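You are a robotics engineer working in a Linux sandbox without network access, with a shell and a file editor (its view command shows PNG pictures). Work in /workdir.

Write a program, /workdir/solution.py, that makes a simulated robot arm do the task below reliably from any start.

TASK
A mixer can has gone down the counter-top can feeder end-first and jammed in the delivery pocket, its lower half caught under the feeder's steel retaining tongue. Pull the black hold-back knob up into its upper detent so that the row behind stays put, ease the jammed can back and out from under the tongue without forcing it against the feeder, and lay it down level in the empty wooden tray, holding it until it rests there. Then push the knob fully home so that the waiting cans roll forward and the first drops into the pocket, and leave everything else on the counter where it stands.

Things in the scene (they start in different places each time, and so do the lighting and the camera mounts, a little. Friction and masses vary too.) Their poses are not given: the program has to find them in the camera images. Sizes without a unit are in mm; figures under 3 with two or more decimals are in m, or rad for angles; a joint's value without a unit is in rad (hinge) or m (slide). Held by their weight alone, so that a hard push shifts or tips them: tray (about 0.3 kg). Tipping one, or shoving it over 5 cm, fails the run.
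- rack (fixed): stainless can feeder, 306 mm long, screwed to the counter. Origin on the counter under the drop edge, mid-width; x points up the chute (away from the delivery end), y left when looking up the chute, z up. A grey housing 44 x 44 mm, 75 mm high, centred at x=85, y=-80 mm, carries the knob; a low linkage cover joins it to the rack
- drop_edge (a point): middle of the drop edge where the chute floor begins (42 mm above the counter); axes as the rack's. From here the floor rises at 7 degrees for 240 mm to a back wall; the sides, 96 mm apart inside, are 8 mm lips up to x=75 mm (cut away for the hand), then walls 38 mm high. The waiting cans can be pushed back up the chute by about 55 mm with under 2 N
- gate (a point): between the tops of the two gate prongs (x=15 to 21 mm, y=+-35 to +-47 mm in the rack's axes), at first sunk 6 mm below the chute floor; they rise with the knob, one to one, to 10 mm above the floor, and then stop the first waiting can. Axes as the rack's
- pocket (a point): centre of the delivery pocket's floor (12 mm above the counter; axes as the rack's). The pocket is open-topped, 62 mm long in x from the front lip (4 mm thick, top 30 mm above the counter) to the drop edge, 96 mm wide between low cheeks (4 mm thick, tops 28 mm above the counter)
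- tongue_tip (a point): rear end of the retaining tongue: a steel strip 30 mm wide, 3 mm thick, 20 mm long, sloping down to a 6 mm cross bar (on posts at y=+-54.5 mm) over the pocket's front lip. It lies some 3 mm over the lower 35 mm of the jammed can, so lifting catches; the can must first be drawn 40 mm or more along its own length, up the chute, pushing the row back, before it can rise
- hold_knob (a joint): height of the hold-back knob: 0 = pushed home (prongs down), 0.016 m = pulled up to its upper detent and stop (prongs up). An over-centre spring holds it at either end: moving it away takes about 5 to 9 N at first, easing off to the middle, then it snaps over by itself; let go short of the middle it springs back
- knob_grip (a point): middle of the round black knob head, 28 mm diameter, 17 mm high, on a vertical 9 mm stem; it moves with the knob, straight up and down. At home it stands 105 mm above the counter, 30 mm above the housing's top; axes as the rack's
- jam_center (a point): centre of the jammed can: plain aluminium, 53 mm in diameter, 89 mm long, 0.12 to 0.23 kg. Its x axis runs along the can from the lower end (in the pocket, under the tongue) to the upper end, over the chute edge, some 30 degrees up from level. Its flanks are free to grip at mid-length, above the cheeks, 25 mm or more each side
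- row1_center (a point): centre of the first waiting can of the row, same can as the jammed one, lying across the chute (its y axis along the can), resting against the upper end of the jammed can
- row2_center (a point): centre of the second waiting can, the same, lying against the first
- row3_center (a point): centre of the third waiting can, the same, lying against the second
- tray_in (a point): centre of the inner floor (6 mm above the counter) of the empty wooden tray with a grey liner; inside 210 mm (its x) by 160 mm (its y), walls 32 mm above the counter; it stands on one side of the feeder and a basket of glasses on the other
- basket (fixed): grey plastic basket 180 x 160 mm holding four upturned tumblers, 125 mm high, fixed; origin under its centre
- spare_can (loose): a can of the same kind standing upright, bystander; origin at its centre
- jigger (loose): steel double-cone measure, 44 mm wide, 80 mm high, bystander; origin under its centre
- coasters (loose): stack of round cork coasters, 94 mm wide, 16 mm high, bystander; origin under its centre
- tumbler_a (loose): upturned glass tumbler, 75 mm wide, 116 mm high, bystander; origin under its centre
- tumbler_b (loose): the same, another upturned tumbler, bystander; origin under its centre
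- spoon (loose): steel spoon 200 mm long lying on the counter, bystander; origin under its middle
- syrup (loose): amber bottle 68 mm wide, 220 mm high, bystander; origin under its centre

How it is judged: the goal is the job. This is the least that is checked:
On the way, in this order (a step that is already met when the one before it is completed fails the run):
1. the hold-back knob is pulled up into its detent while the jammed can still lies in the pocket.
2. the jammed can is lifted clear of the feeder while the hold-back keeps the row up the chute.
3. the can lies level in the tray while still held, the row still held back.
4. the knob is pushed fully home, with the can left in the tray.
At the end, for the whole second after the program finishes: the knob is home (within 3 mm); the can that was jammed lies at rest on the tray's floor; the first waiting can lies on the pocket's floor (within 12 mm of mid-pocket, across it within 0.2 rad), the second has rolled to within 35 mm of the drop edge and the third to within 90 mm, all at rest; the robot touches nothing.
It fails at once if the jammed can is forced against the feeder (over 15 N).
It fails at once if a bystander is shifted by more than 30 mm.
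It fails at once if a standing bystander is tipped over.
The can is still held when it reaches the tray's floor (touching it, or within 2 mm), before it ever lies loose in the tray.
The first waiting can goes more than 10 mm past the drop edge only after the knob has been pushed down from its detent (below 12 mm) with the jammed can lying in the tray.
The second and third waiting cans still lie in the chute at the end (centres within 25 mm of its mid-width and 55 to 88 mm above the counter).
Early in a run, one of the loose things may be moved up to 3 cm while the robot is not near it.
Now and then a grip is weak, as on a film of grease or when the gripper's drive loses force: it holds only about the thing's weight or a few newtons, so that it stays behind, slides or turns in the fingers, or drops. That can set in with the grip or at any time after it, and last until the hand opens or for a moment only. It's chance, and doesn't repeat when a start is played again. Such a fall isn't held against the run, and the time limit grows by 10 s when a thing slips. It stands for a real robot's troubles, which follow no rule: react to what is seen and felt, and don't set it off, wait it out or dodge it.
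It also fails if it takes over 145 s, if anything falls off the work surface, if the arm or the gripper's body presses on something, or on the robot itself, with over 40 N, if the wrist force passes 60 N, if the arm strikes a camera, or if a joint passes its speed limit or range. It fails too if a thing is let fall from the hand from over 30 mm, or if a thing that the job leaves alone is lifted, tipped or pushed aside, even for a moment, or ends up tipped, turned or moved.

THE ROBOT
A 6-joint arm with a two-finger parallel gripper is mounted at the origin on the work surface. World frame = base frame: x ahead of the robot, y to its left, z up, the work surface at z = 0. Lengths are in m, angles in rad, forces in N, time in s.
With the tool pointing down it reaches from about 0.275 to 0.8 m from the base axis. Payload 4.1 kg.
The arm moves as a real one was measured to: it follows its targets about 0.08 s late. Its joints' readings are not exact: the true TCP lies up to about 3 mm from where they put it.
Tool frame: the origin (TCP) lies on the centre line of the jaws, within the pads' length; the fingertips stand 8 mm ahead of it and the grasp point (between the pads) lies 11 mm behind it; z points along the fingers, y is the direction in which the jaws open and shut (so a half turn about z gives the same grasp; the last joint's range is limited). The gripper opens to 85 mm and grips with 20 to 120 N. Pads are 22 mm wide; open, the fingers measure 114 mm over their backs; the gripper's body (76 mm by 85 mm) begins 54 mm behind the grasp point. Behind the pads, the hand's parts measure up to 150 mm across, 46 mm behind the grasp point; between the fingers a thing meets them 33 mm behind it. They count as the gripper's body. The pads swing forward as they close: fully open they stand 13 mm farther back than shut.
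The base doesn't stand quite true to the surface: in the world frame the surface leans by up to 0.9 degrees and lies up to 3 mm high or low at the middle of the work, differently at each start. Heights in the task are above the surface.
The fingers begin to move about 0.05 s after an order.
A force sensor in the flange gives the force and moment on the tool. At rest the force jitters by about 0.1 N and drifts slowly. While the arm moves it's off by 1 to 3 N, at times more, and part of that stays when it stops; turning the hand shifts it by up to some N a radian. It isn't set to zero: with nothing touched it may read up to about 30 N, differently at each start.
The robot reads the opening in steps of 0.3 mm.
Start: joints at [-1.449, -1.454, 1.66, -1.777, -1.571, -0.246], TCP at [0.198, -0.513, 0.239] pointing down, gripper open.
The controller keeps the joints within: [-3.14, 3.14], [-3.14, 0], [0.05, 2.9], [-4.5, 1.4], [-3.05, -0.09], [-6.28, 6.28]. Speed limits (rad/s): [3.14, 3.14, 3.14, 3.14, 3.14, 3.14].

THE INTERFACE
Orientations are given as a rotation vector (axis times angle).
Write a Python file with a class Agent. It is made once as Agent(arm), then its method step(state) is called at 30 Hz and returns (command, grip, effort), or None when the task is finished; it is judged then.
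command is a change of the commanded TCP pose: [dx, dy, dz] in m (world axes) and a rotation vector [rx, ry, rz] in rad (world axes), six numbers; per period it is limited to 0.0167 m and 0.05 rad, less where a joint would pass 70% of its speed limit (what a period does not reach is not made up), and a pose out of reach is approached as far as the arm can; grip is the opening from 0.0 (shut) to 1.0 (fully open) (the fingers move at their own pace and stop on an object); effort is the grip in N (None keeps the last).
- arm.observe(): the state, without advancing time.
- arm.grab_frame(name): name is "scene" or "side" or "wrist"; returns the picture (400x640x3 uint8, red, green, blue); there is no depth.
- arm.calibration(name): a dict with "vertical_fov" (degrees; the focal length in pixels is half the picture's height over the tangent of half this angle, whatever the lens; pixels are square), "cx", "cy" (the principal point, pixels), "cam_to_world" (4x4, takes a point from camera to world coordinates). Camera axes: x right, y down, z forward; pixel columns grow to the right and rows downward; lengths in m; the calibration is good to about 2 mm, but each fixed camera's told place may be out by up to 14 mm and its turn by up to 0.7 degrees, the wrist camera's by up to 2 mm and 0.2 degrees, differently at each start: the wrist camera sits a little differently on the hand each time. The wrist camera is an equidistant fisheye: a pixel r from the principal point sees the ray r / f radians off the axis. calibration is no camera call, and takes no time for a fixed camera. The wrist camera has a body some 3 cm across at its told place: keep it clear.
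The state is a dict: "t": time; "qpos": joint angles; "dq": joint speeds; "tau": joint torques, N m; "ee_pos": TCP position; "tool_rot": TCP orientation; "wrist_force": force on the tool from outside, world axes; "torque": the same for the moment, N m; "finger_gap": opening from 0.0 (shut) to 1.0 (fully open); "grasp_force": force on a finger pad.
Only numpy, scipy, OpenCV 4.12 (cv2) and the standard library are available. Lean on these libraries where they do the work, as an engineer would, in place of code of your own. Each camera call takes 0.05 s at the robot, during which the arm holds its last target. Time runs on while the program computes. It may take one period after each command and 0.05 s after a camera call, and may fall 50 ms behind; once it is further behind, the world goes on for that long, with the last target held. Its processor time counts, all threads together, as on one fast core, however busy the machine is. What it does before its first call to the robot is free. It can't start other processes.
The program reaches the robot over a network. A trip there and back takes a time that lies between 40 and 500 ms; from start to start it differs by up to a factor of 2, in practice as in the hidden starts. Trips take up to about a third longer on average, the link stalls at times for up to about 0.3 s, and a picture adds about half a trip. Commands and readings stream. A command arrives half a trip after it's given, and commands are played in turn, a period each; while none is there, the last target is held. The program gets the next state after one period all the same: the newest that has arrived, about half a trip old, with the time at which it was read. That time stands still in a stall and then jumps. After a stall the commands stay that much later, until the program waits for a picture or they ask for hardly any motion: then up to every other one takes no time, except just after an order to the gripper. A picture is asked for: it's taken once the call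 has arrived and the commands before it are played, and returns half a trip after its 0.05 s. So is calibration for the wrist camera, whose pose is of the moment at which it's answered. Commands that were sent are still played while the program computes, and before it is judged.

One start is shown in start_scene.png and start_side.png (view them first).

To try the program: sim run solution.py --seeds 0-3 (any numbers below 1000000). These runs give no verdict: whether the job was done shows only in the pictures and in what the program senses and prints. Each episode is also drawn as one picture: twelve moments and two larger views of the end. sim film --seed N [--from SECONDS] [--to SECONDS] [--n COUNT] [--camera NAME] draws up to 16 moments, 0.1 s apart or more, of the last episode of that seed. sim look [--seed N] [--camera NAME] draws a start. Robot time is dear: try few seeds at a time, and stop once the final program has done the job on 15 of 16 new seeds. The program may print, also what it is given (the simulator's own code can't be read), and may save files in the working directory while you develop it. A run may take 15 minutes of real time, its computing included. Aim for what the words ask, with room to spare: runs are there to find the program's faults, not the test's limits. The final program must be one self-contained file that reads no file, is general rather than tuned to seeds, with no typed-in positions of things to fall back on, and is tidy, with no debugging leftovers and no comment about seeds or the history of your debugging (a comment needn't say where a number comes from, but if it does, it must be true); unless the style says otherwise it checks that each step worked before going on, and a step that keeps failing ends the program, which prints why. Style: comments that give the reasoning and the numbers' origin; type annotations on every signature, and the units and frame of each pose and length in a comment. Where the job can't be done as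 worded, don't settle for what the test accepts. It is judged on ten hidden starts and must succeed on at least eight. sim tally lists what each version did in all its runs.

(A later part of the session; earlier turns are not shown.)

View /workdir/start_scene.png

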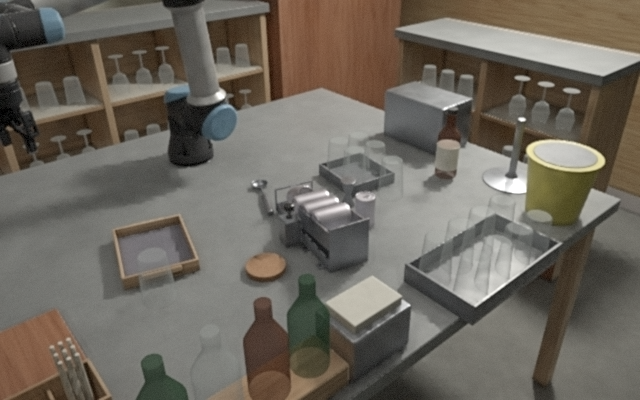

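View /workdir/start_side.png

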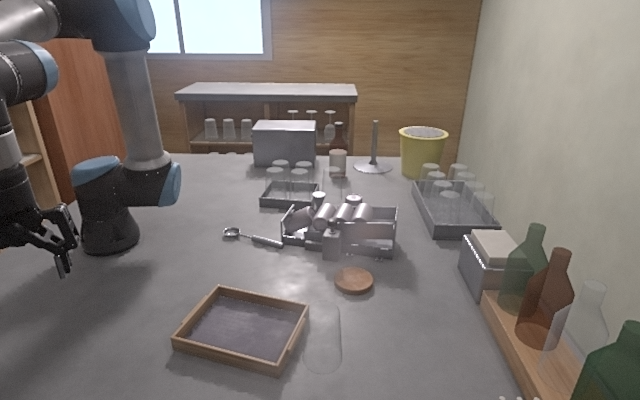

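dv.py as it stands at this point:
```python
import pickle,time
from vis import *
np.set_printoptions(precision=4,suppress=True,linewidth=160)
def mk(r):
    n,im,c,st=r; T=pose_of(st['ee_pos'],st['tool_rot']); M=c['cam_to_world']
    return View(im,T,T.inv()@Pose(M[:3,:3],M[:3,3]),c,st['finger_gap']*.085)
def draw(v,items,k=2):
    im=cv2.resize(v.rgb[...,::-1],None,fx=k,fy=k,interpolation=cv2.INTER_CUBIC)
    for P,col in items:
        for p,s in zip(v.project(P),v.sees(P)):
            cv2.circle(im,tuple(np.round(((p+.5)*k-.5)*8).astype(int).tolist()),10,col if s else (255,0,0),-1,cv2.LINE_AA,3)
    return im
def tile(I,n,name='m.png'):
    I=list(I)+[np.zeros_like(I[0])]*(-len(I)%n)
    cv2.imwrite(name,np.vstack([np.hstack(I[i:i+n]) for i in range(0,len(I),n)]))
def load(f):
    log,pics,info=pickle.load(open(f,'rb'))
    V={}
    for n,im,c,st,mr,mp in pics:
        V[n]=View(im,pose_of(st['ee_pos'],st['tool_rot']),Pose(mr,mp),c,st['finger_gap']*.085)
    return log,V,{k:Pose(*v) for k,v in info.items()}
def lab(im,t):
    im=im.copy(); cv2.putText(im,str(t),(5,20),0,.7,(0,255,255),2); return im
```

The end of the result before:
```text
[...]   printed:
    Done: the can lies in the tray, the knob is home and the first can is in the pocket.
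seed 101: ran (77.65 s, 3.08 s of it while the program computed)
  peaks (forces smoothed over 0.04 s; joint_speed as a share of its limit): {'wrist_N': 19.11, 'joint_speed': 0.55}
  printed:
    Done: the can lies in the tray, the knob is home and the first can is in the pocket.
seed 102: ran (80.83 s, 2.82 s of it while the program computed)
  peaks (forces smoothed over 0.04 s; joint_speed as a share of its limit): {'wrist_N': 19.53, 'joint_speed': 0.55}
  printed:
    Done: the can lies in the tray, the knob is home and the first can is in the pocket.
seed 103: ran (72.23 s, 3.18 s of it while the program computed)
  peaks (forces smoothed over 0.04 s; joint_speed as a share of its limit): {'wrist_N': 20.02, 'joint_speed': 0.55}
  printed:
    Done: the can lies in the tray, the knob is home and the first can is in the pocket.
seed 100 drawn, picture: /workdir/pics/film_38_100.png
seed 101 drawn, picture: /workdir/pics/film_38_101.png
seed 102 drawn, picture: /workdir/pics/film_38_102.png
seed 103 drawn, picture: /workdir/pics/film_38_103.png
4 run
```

```bash
cd /workdir; cat > ends.py <<'E'
import sys,glob,cv2,os,numpy as np
from dv import tile,lab
T=[]
for s in sys.argv[1:]:
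    im=cv2.imread(max(glob.glob('pics/film_*_%s.png'%s),key=os.path.getmtime))
    T.append(lab(im[675:],'          '+s))
tile(T,2)
E
python3 ends.py 100 101 102 103
```

View /workdir/m.png

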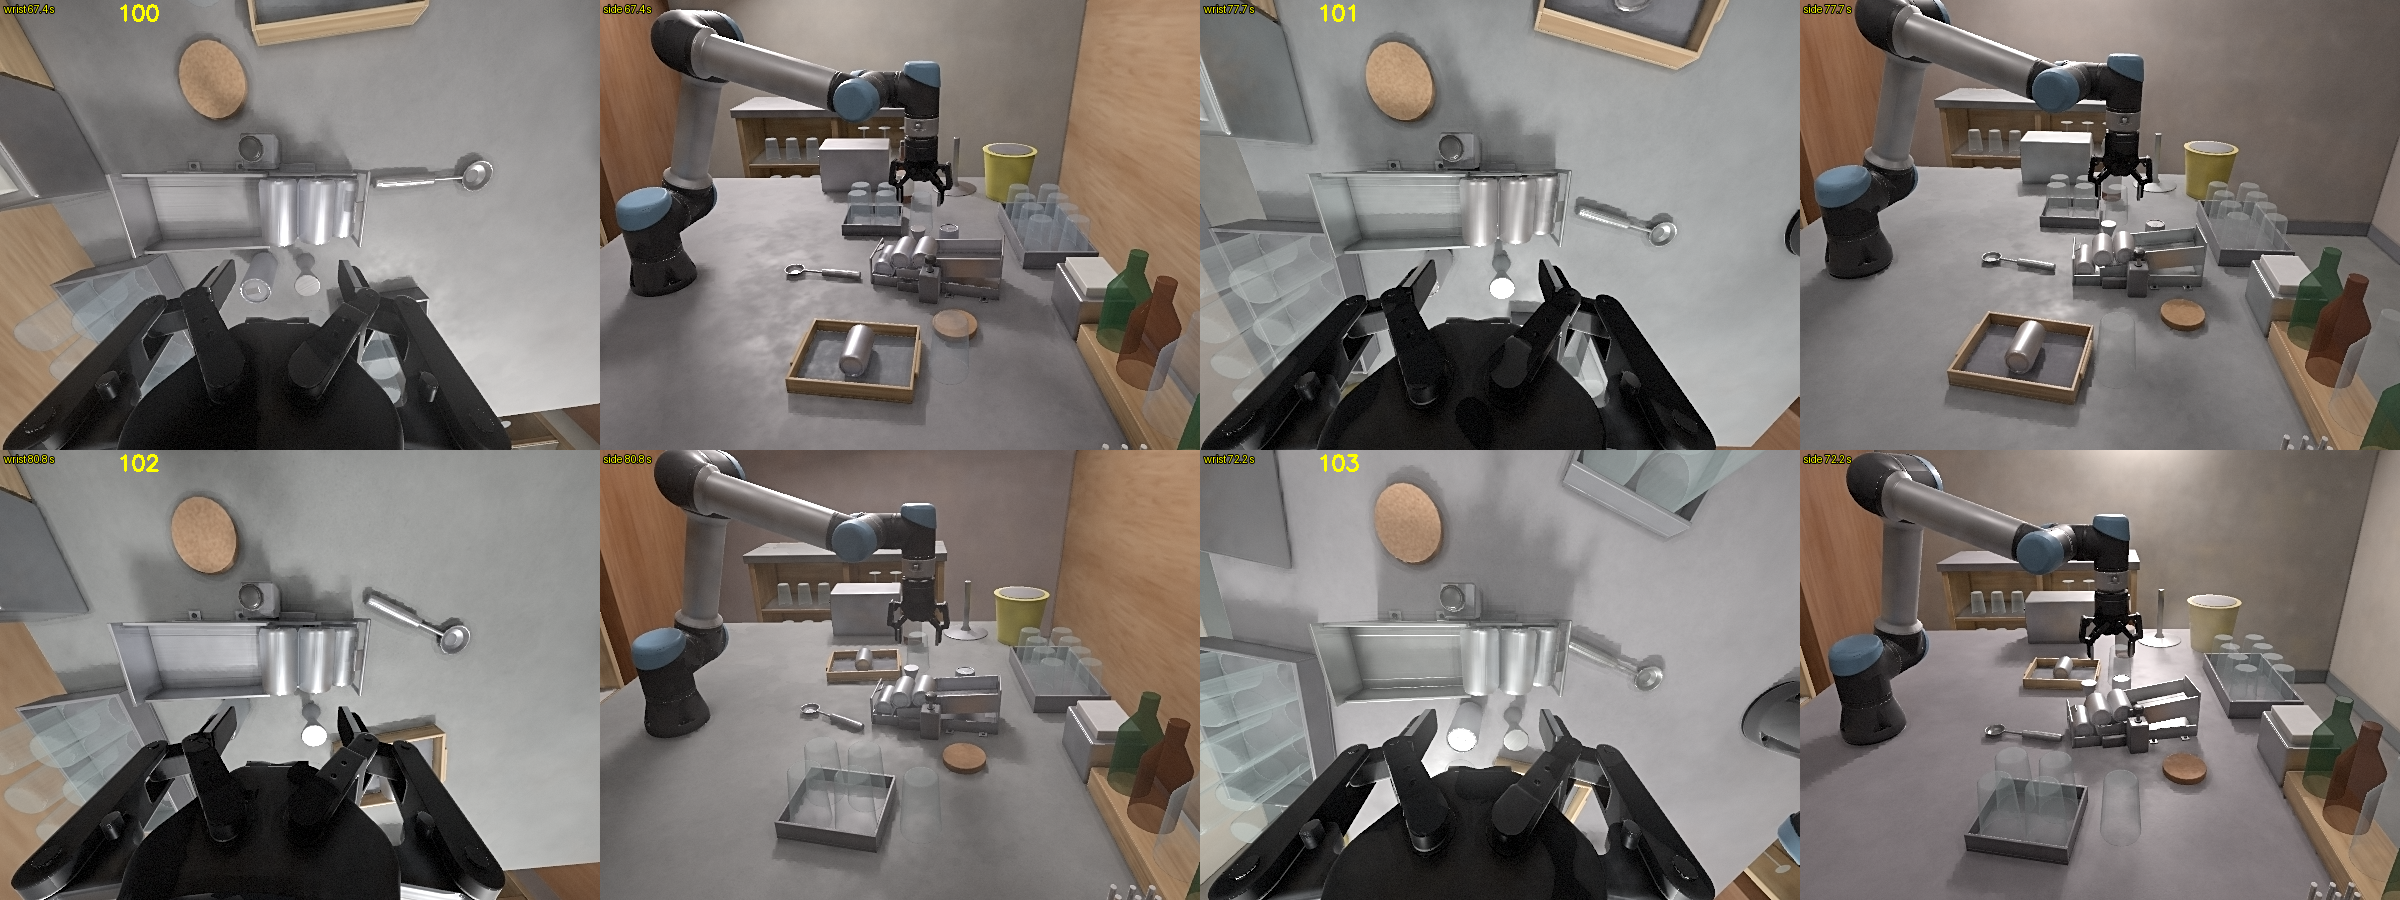

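```bash
cd /workdir; sim run solution.py --seeds 104-109 | grep -v drawn; python3 ends.py 104 105 106 107 108 109
```

View /workdir/m.png

```text
seed 104: ran (79.9 s, 2.7 s of it while the program computed)
  peaks (forces smoothed over 0.04 s; joint_speed as a share of its limit): {'wrist_N': 17.38, 'joint_speed': 0.55}
  printed:
    Done: the can lies in the tray, the knob is home and the first can is in the pocket.
seed 105: ran (71.14 s, 3.12 s of it while the program computed)
  peaks (forces smoothed over 0.04 s; joint_speed as a share of its limit): {'wrist_N': 18.63, 'joint_speed': 0.55}
  printed:
    Done: the can lies in the tray, the knob is home and the first can is in the pocket.
seed 106: ran (74.63 s, 2.8 s of it while the program computed)
  peaks (forces smoothed over 0.04 s; joint_speed as a share of its limit): {'wrist_N': 21.0, 'joint_speed': 0.55}
  printed:
    Done: the can lies in the tray, the knob is home and the first can is in the pocket.
seed 107: ran (76.64 s, 2.58 s of it while the program computed)
  peaks (forces smoothed over 0.04 s; joint_speed as a share of its limit): {'wrist_N': 15.23, 'joint_speed': 0.55}
  printed:
    Weak grip (5 N): gripping again.
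    Done: the can lies in the tray, the knob is home and the first can is in the pocket.
seed 108: ran (72.0 s, 2.65 s of it while the program computed)
  peaks (forces smoothed over 0.04 s; joint_speed as a share of its limit): {'wrist_N': 20.21, 'joint_speed': 0.55}
  printed:
    Done: the can lies in the tray, the knob is home and the first can is in the pocket.
seed 109: ran (69.36 s, 3.16 s of it while the program computed)
  peaks (forces smoothed over 0.04 s; joint_speed as a share of its limit): {'wrist_N': 15.87, 'joint_speed': 0.55}
  printed:
    Done: the can lies in the tray, the knob is home and the first can is in the pocket.
6 run
```

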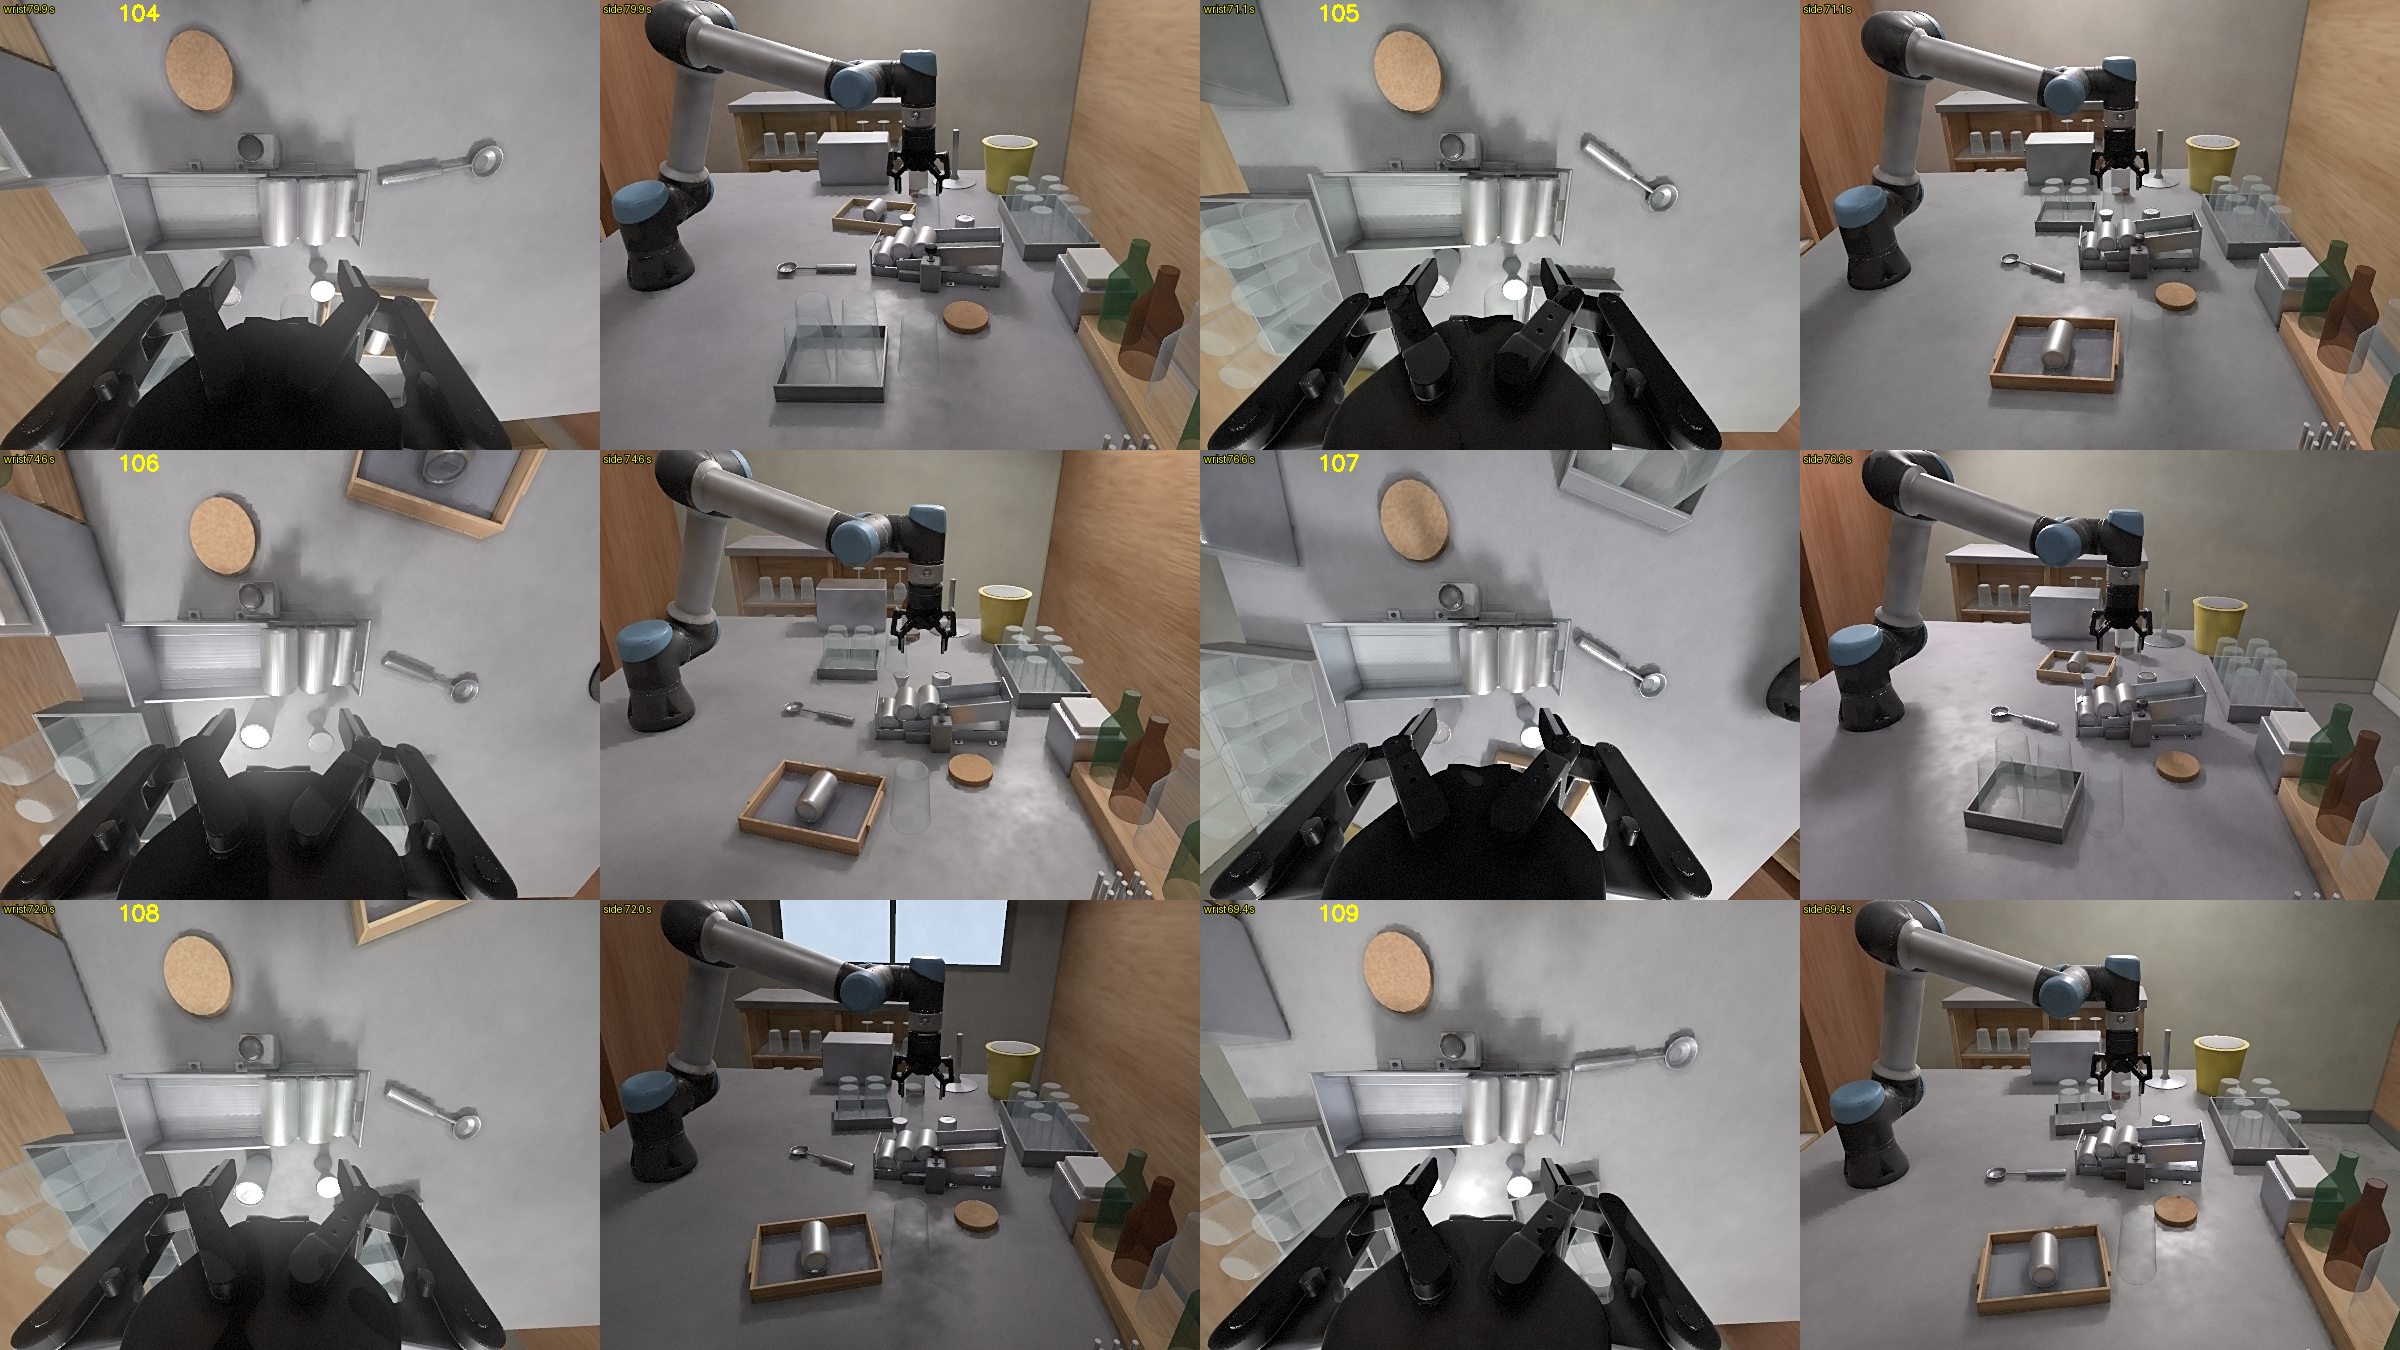

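```bash
cd /workdir; sim run solution.py --seeds 110-115 | grep -v drawn; python3 ends.py 110 111 112 113 114 115; sim film --seed 108 --from 26 --to 58 --n 16 --camera side
```

View /workdir/m.png

```text
seed 110: ran (74.8 s, 3.02 s of it while the program computed)
  peaks (forces smoothed over 0.04 s; joint_speed as a share of its limit): {'wrist_N': 18.79, 'joint_speed': 0.55}
  printed:
    Done: the can lies in the tray, the knob is home and the first can is in the pocket.
seed 111: ran (75.46 s, 3.04 s of it while the program computed)
  peaks (forces smoothed over 0.04 s; joint_speed as a share of its limit): {'wrist_N': 16.9, 'joint_speed': 0.55}
  printed:
    Done: the can lies in the tray, the knob is home and the first can is in the pocket.
seed 112: ran (69.97 s, 3.08 s of it while the program computed)
  peaks (forces smoothed over 0.04 s; joint_speed as a share of its limit): {'wrist_N': 16.76, 'joint_speed': 0.55}
  printed:
    Done: the can lies in the tray, the knob is home and the first can is in the pocket.
seed 113: ran (97.76 s, 3.09 s of it while the program computed)
  peaks (forces smoothed over 0.04 s; joint_speed as a share of its limit): {'wrist_N': 19.82, 'joint_speed': 0.55}
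  printed:
    34 s: the can slid in the fingers.
    Done: the can lies in the tray, the knob is home and the first can is in the pocket.
seed 114: ran (81.11 s, 2.71 s of it while the program computed)
  peaks (forces smoothed over 0.04 s; joint_speed as a share of its limit): {'wrist_N': 18.99, 'joint_speed': 0.55}
  printed:
    Done: the can lies in the tray, the knob is home and the first can is in the pocket.
seed 115: ran (68.23 s, 2.83 s of it while the program computed)
  peaks (forces smoothed over 0.04 s; joint_speed as a share of its limit): {'wrist_N': 20.81, 'joint_speed': 0.55}
  printed:
    Done: the can lies in the tray, the knob is home and the first can is in the pocket.
6 run
picture: /workdir/pics/part_2_108.png
```

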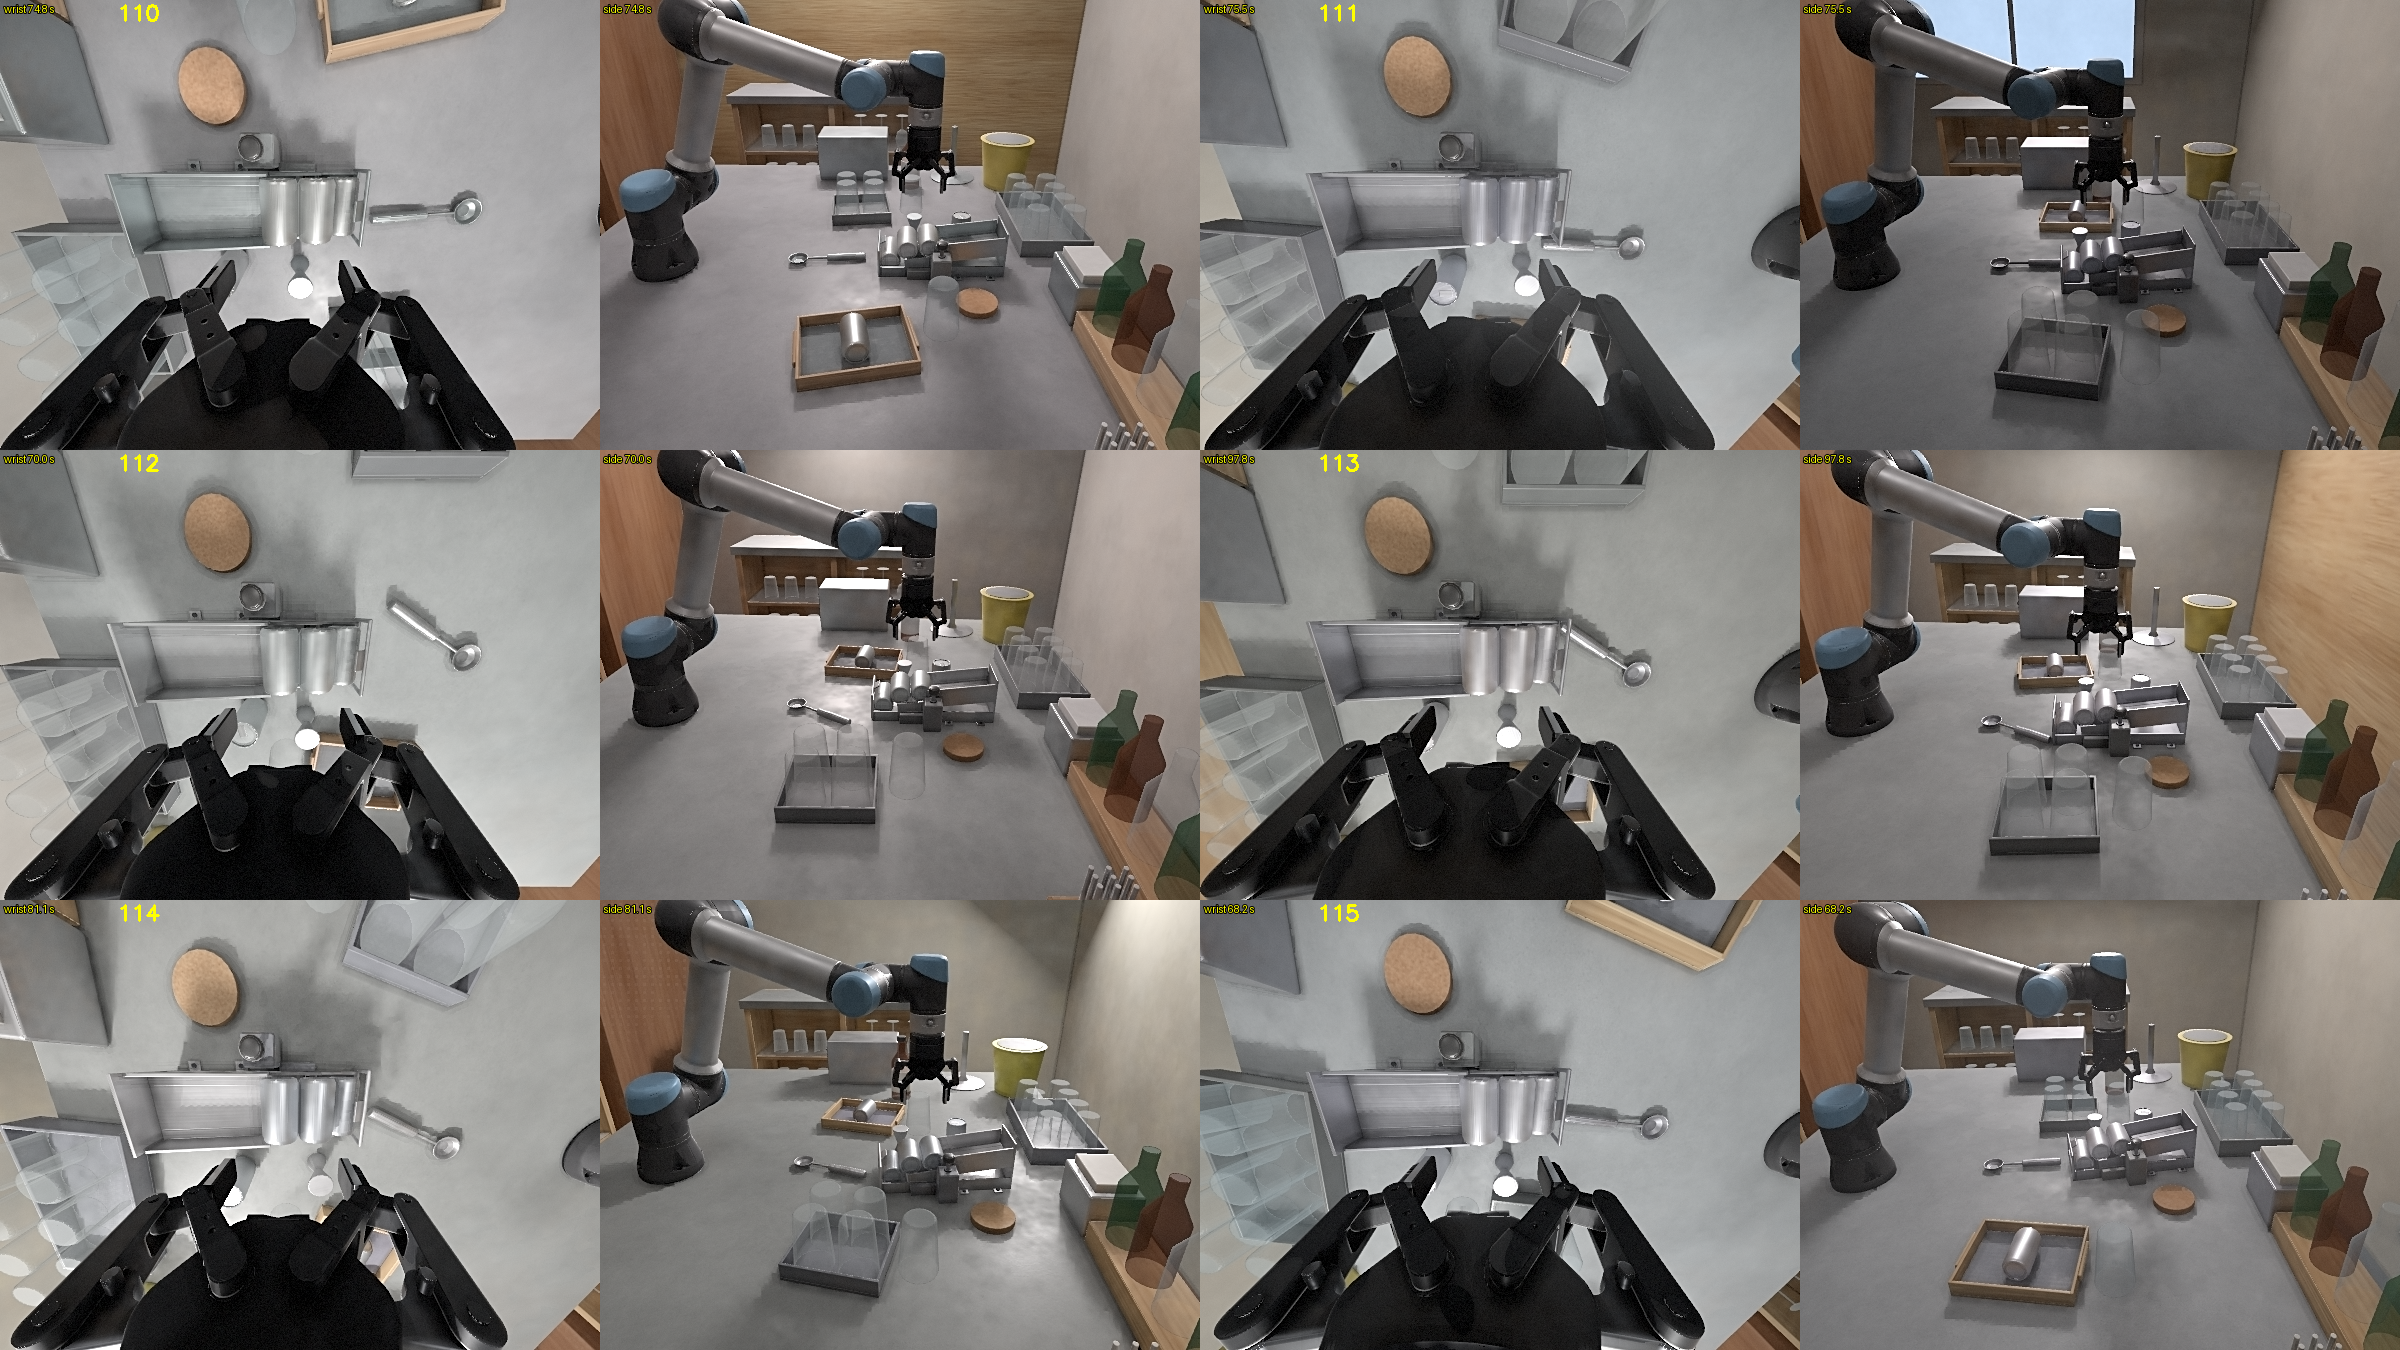

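View /workdir/pics/part_2_108.png

```bash
cd /workdir; sim tally | cut -c1-220; python3 - <<'E'
import ast
t=ast.parse(open('solution.py').read())
print('unannotated:',[f.name for f in ast.walk(t) if isinstance(f,ast.FunctionDef) and (f.returns is None or any(a.annotation is None and a.arg!='self' for a in f.args.args))])
E
grep -n -E "open\(|pickle|INJECT" solution.py; mkdir -p dev_files; mv ex?.py t?.py nom.py vis.py dv.py lib.py tri.py sh.py ed.py ends.py hook.py dev.py fault.txt m*.png d dev_files/; rm -rf __pycache__; ls
```

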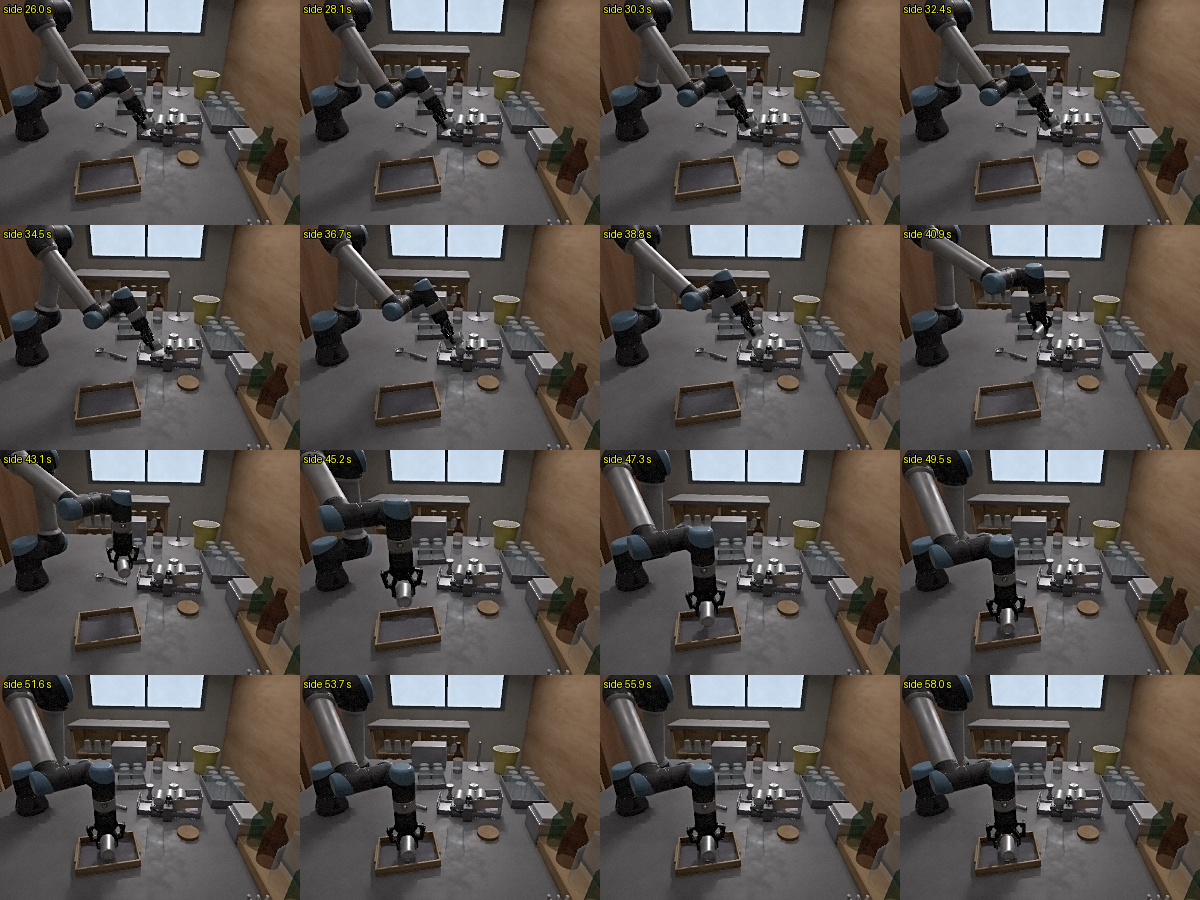

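```text
version 1, ex0.py: 1 runs, on seeds 1; peak wrist force 2 N, highest fall 0 mm, largest shift of a thing to be left alone 0 mm
version 2, ex1.py: 1 runs, on seeds 1; peak wrist force 3 N, highest fall 0 mm, largest shift of a thing to be left alone 0 mm
version 3, dev.py: 5 runs, on seeds 1-5; peak wrist force 23 N, highest fall 18 mm, largest shift of a thing to be left alone 0 mm
version 4, dev.py: 3 runs, on seeds 1-2,4; peak wrist force 20 N, highest fall 16 mm, largest shift of a thing to be left alone 0 mm
version 5, dev.py: 4 runs, on seeds 1-2,4-5; peak wrist force 28 N, highest fall 62 mm, largest shift of a thing to be left alone 148 mm
version 6, dev.py: 4 runs, on seeds 1-2,4-5; peak wrist force 37 N, highest fall 51 mm, largest shift of a thing to be left alone 0 mm
version 7, dev.py: 4 runs, on seeds 1-2,4-5; peak wrist force 60 N, highest fall 70 mm, largest shift of a thing to be left alone 0 mm
version 8, dev.py: 4 runs, on seeds 1-3,5; peak wrist force 32 N, highest fall 17 mm, largest shift of a thing to be left alone 0 mm
version 9, dev.py: 5 runs, on seeds 6-10; peak wrist force 29 N, highest fall 16 mm, largest shift of a thing to be left alone 0 mm
version 10, dev.py: 3 runs, on seeds 6-7,9; peak wrist force 24 N, highest fall 19 mm, largest shift of a thing to be left alone 0 mm
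version 11, solution.py as it stands: 16 runs, on seeds 100-115; peak wrist force 21 N, highest fall 18 mm, largest shift of a thing to be left alone 0 mm
unannotated: []
dev_files
pics
solution.py
start_scene.png
start_side.png
```

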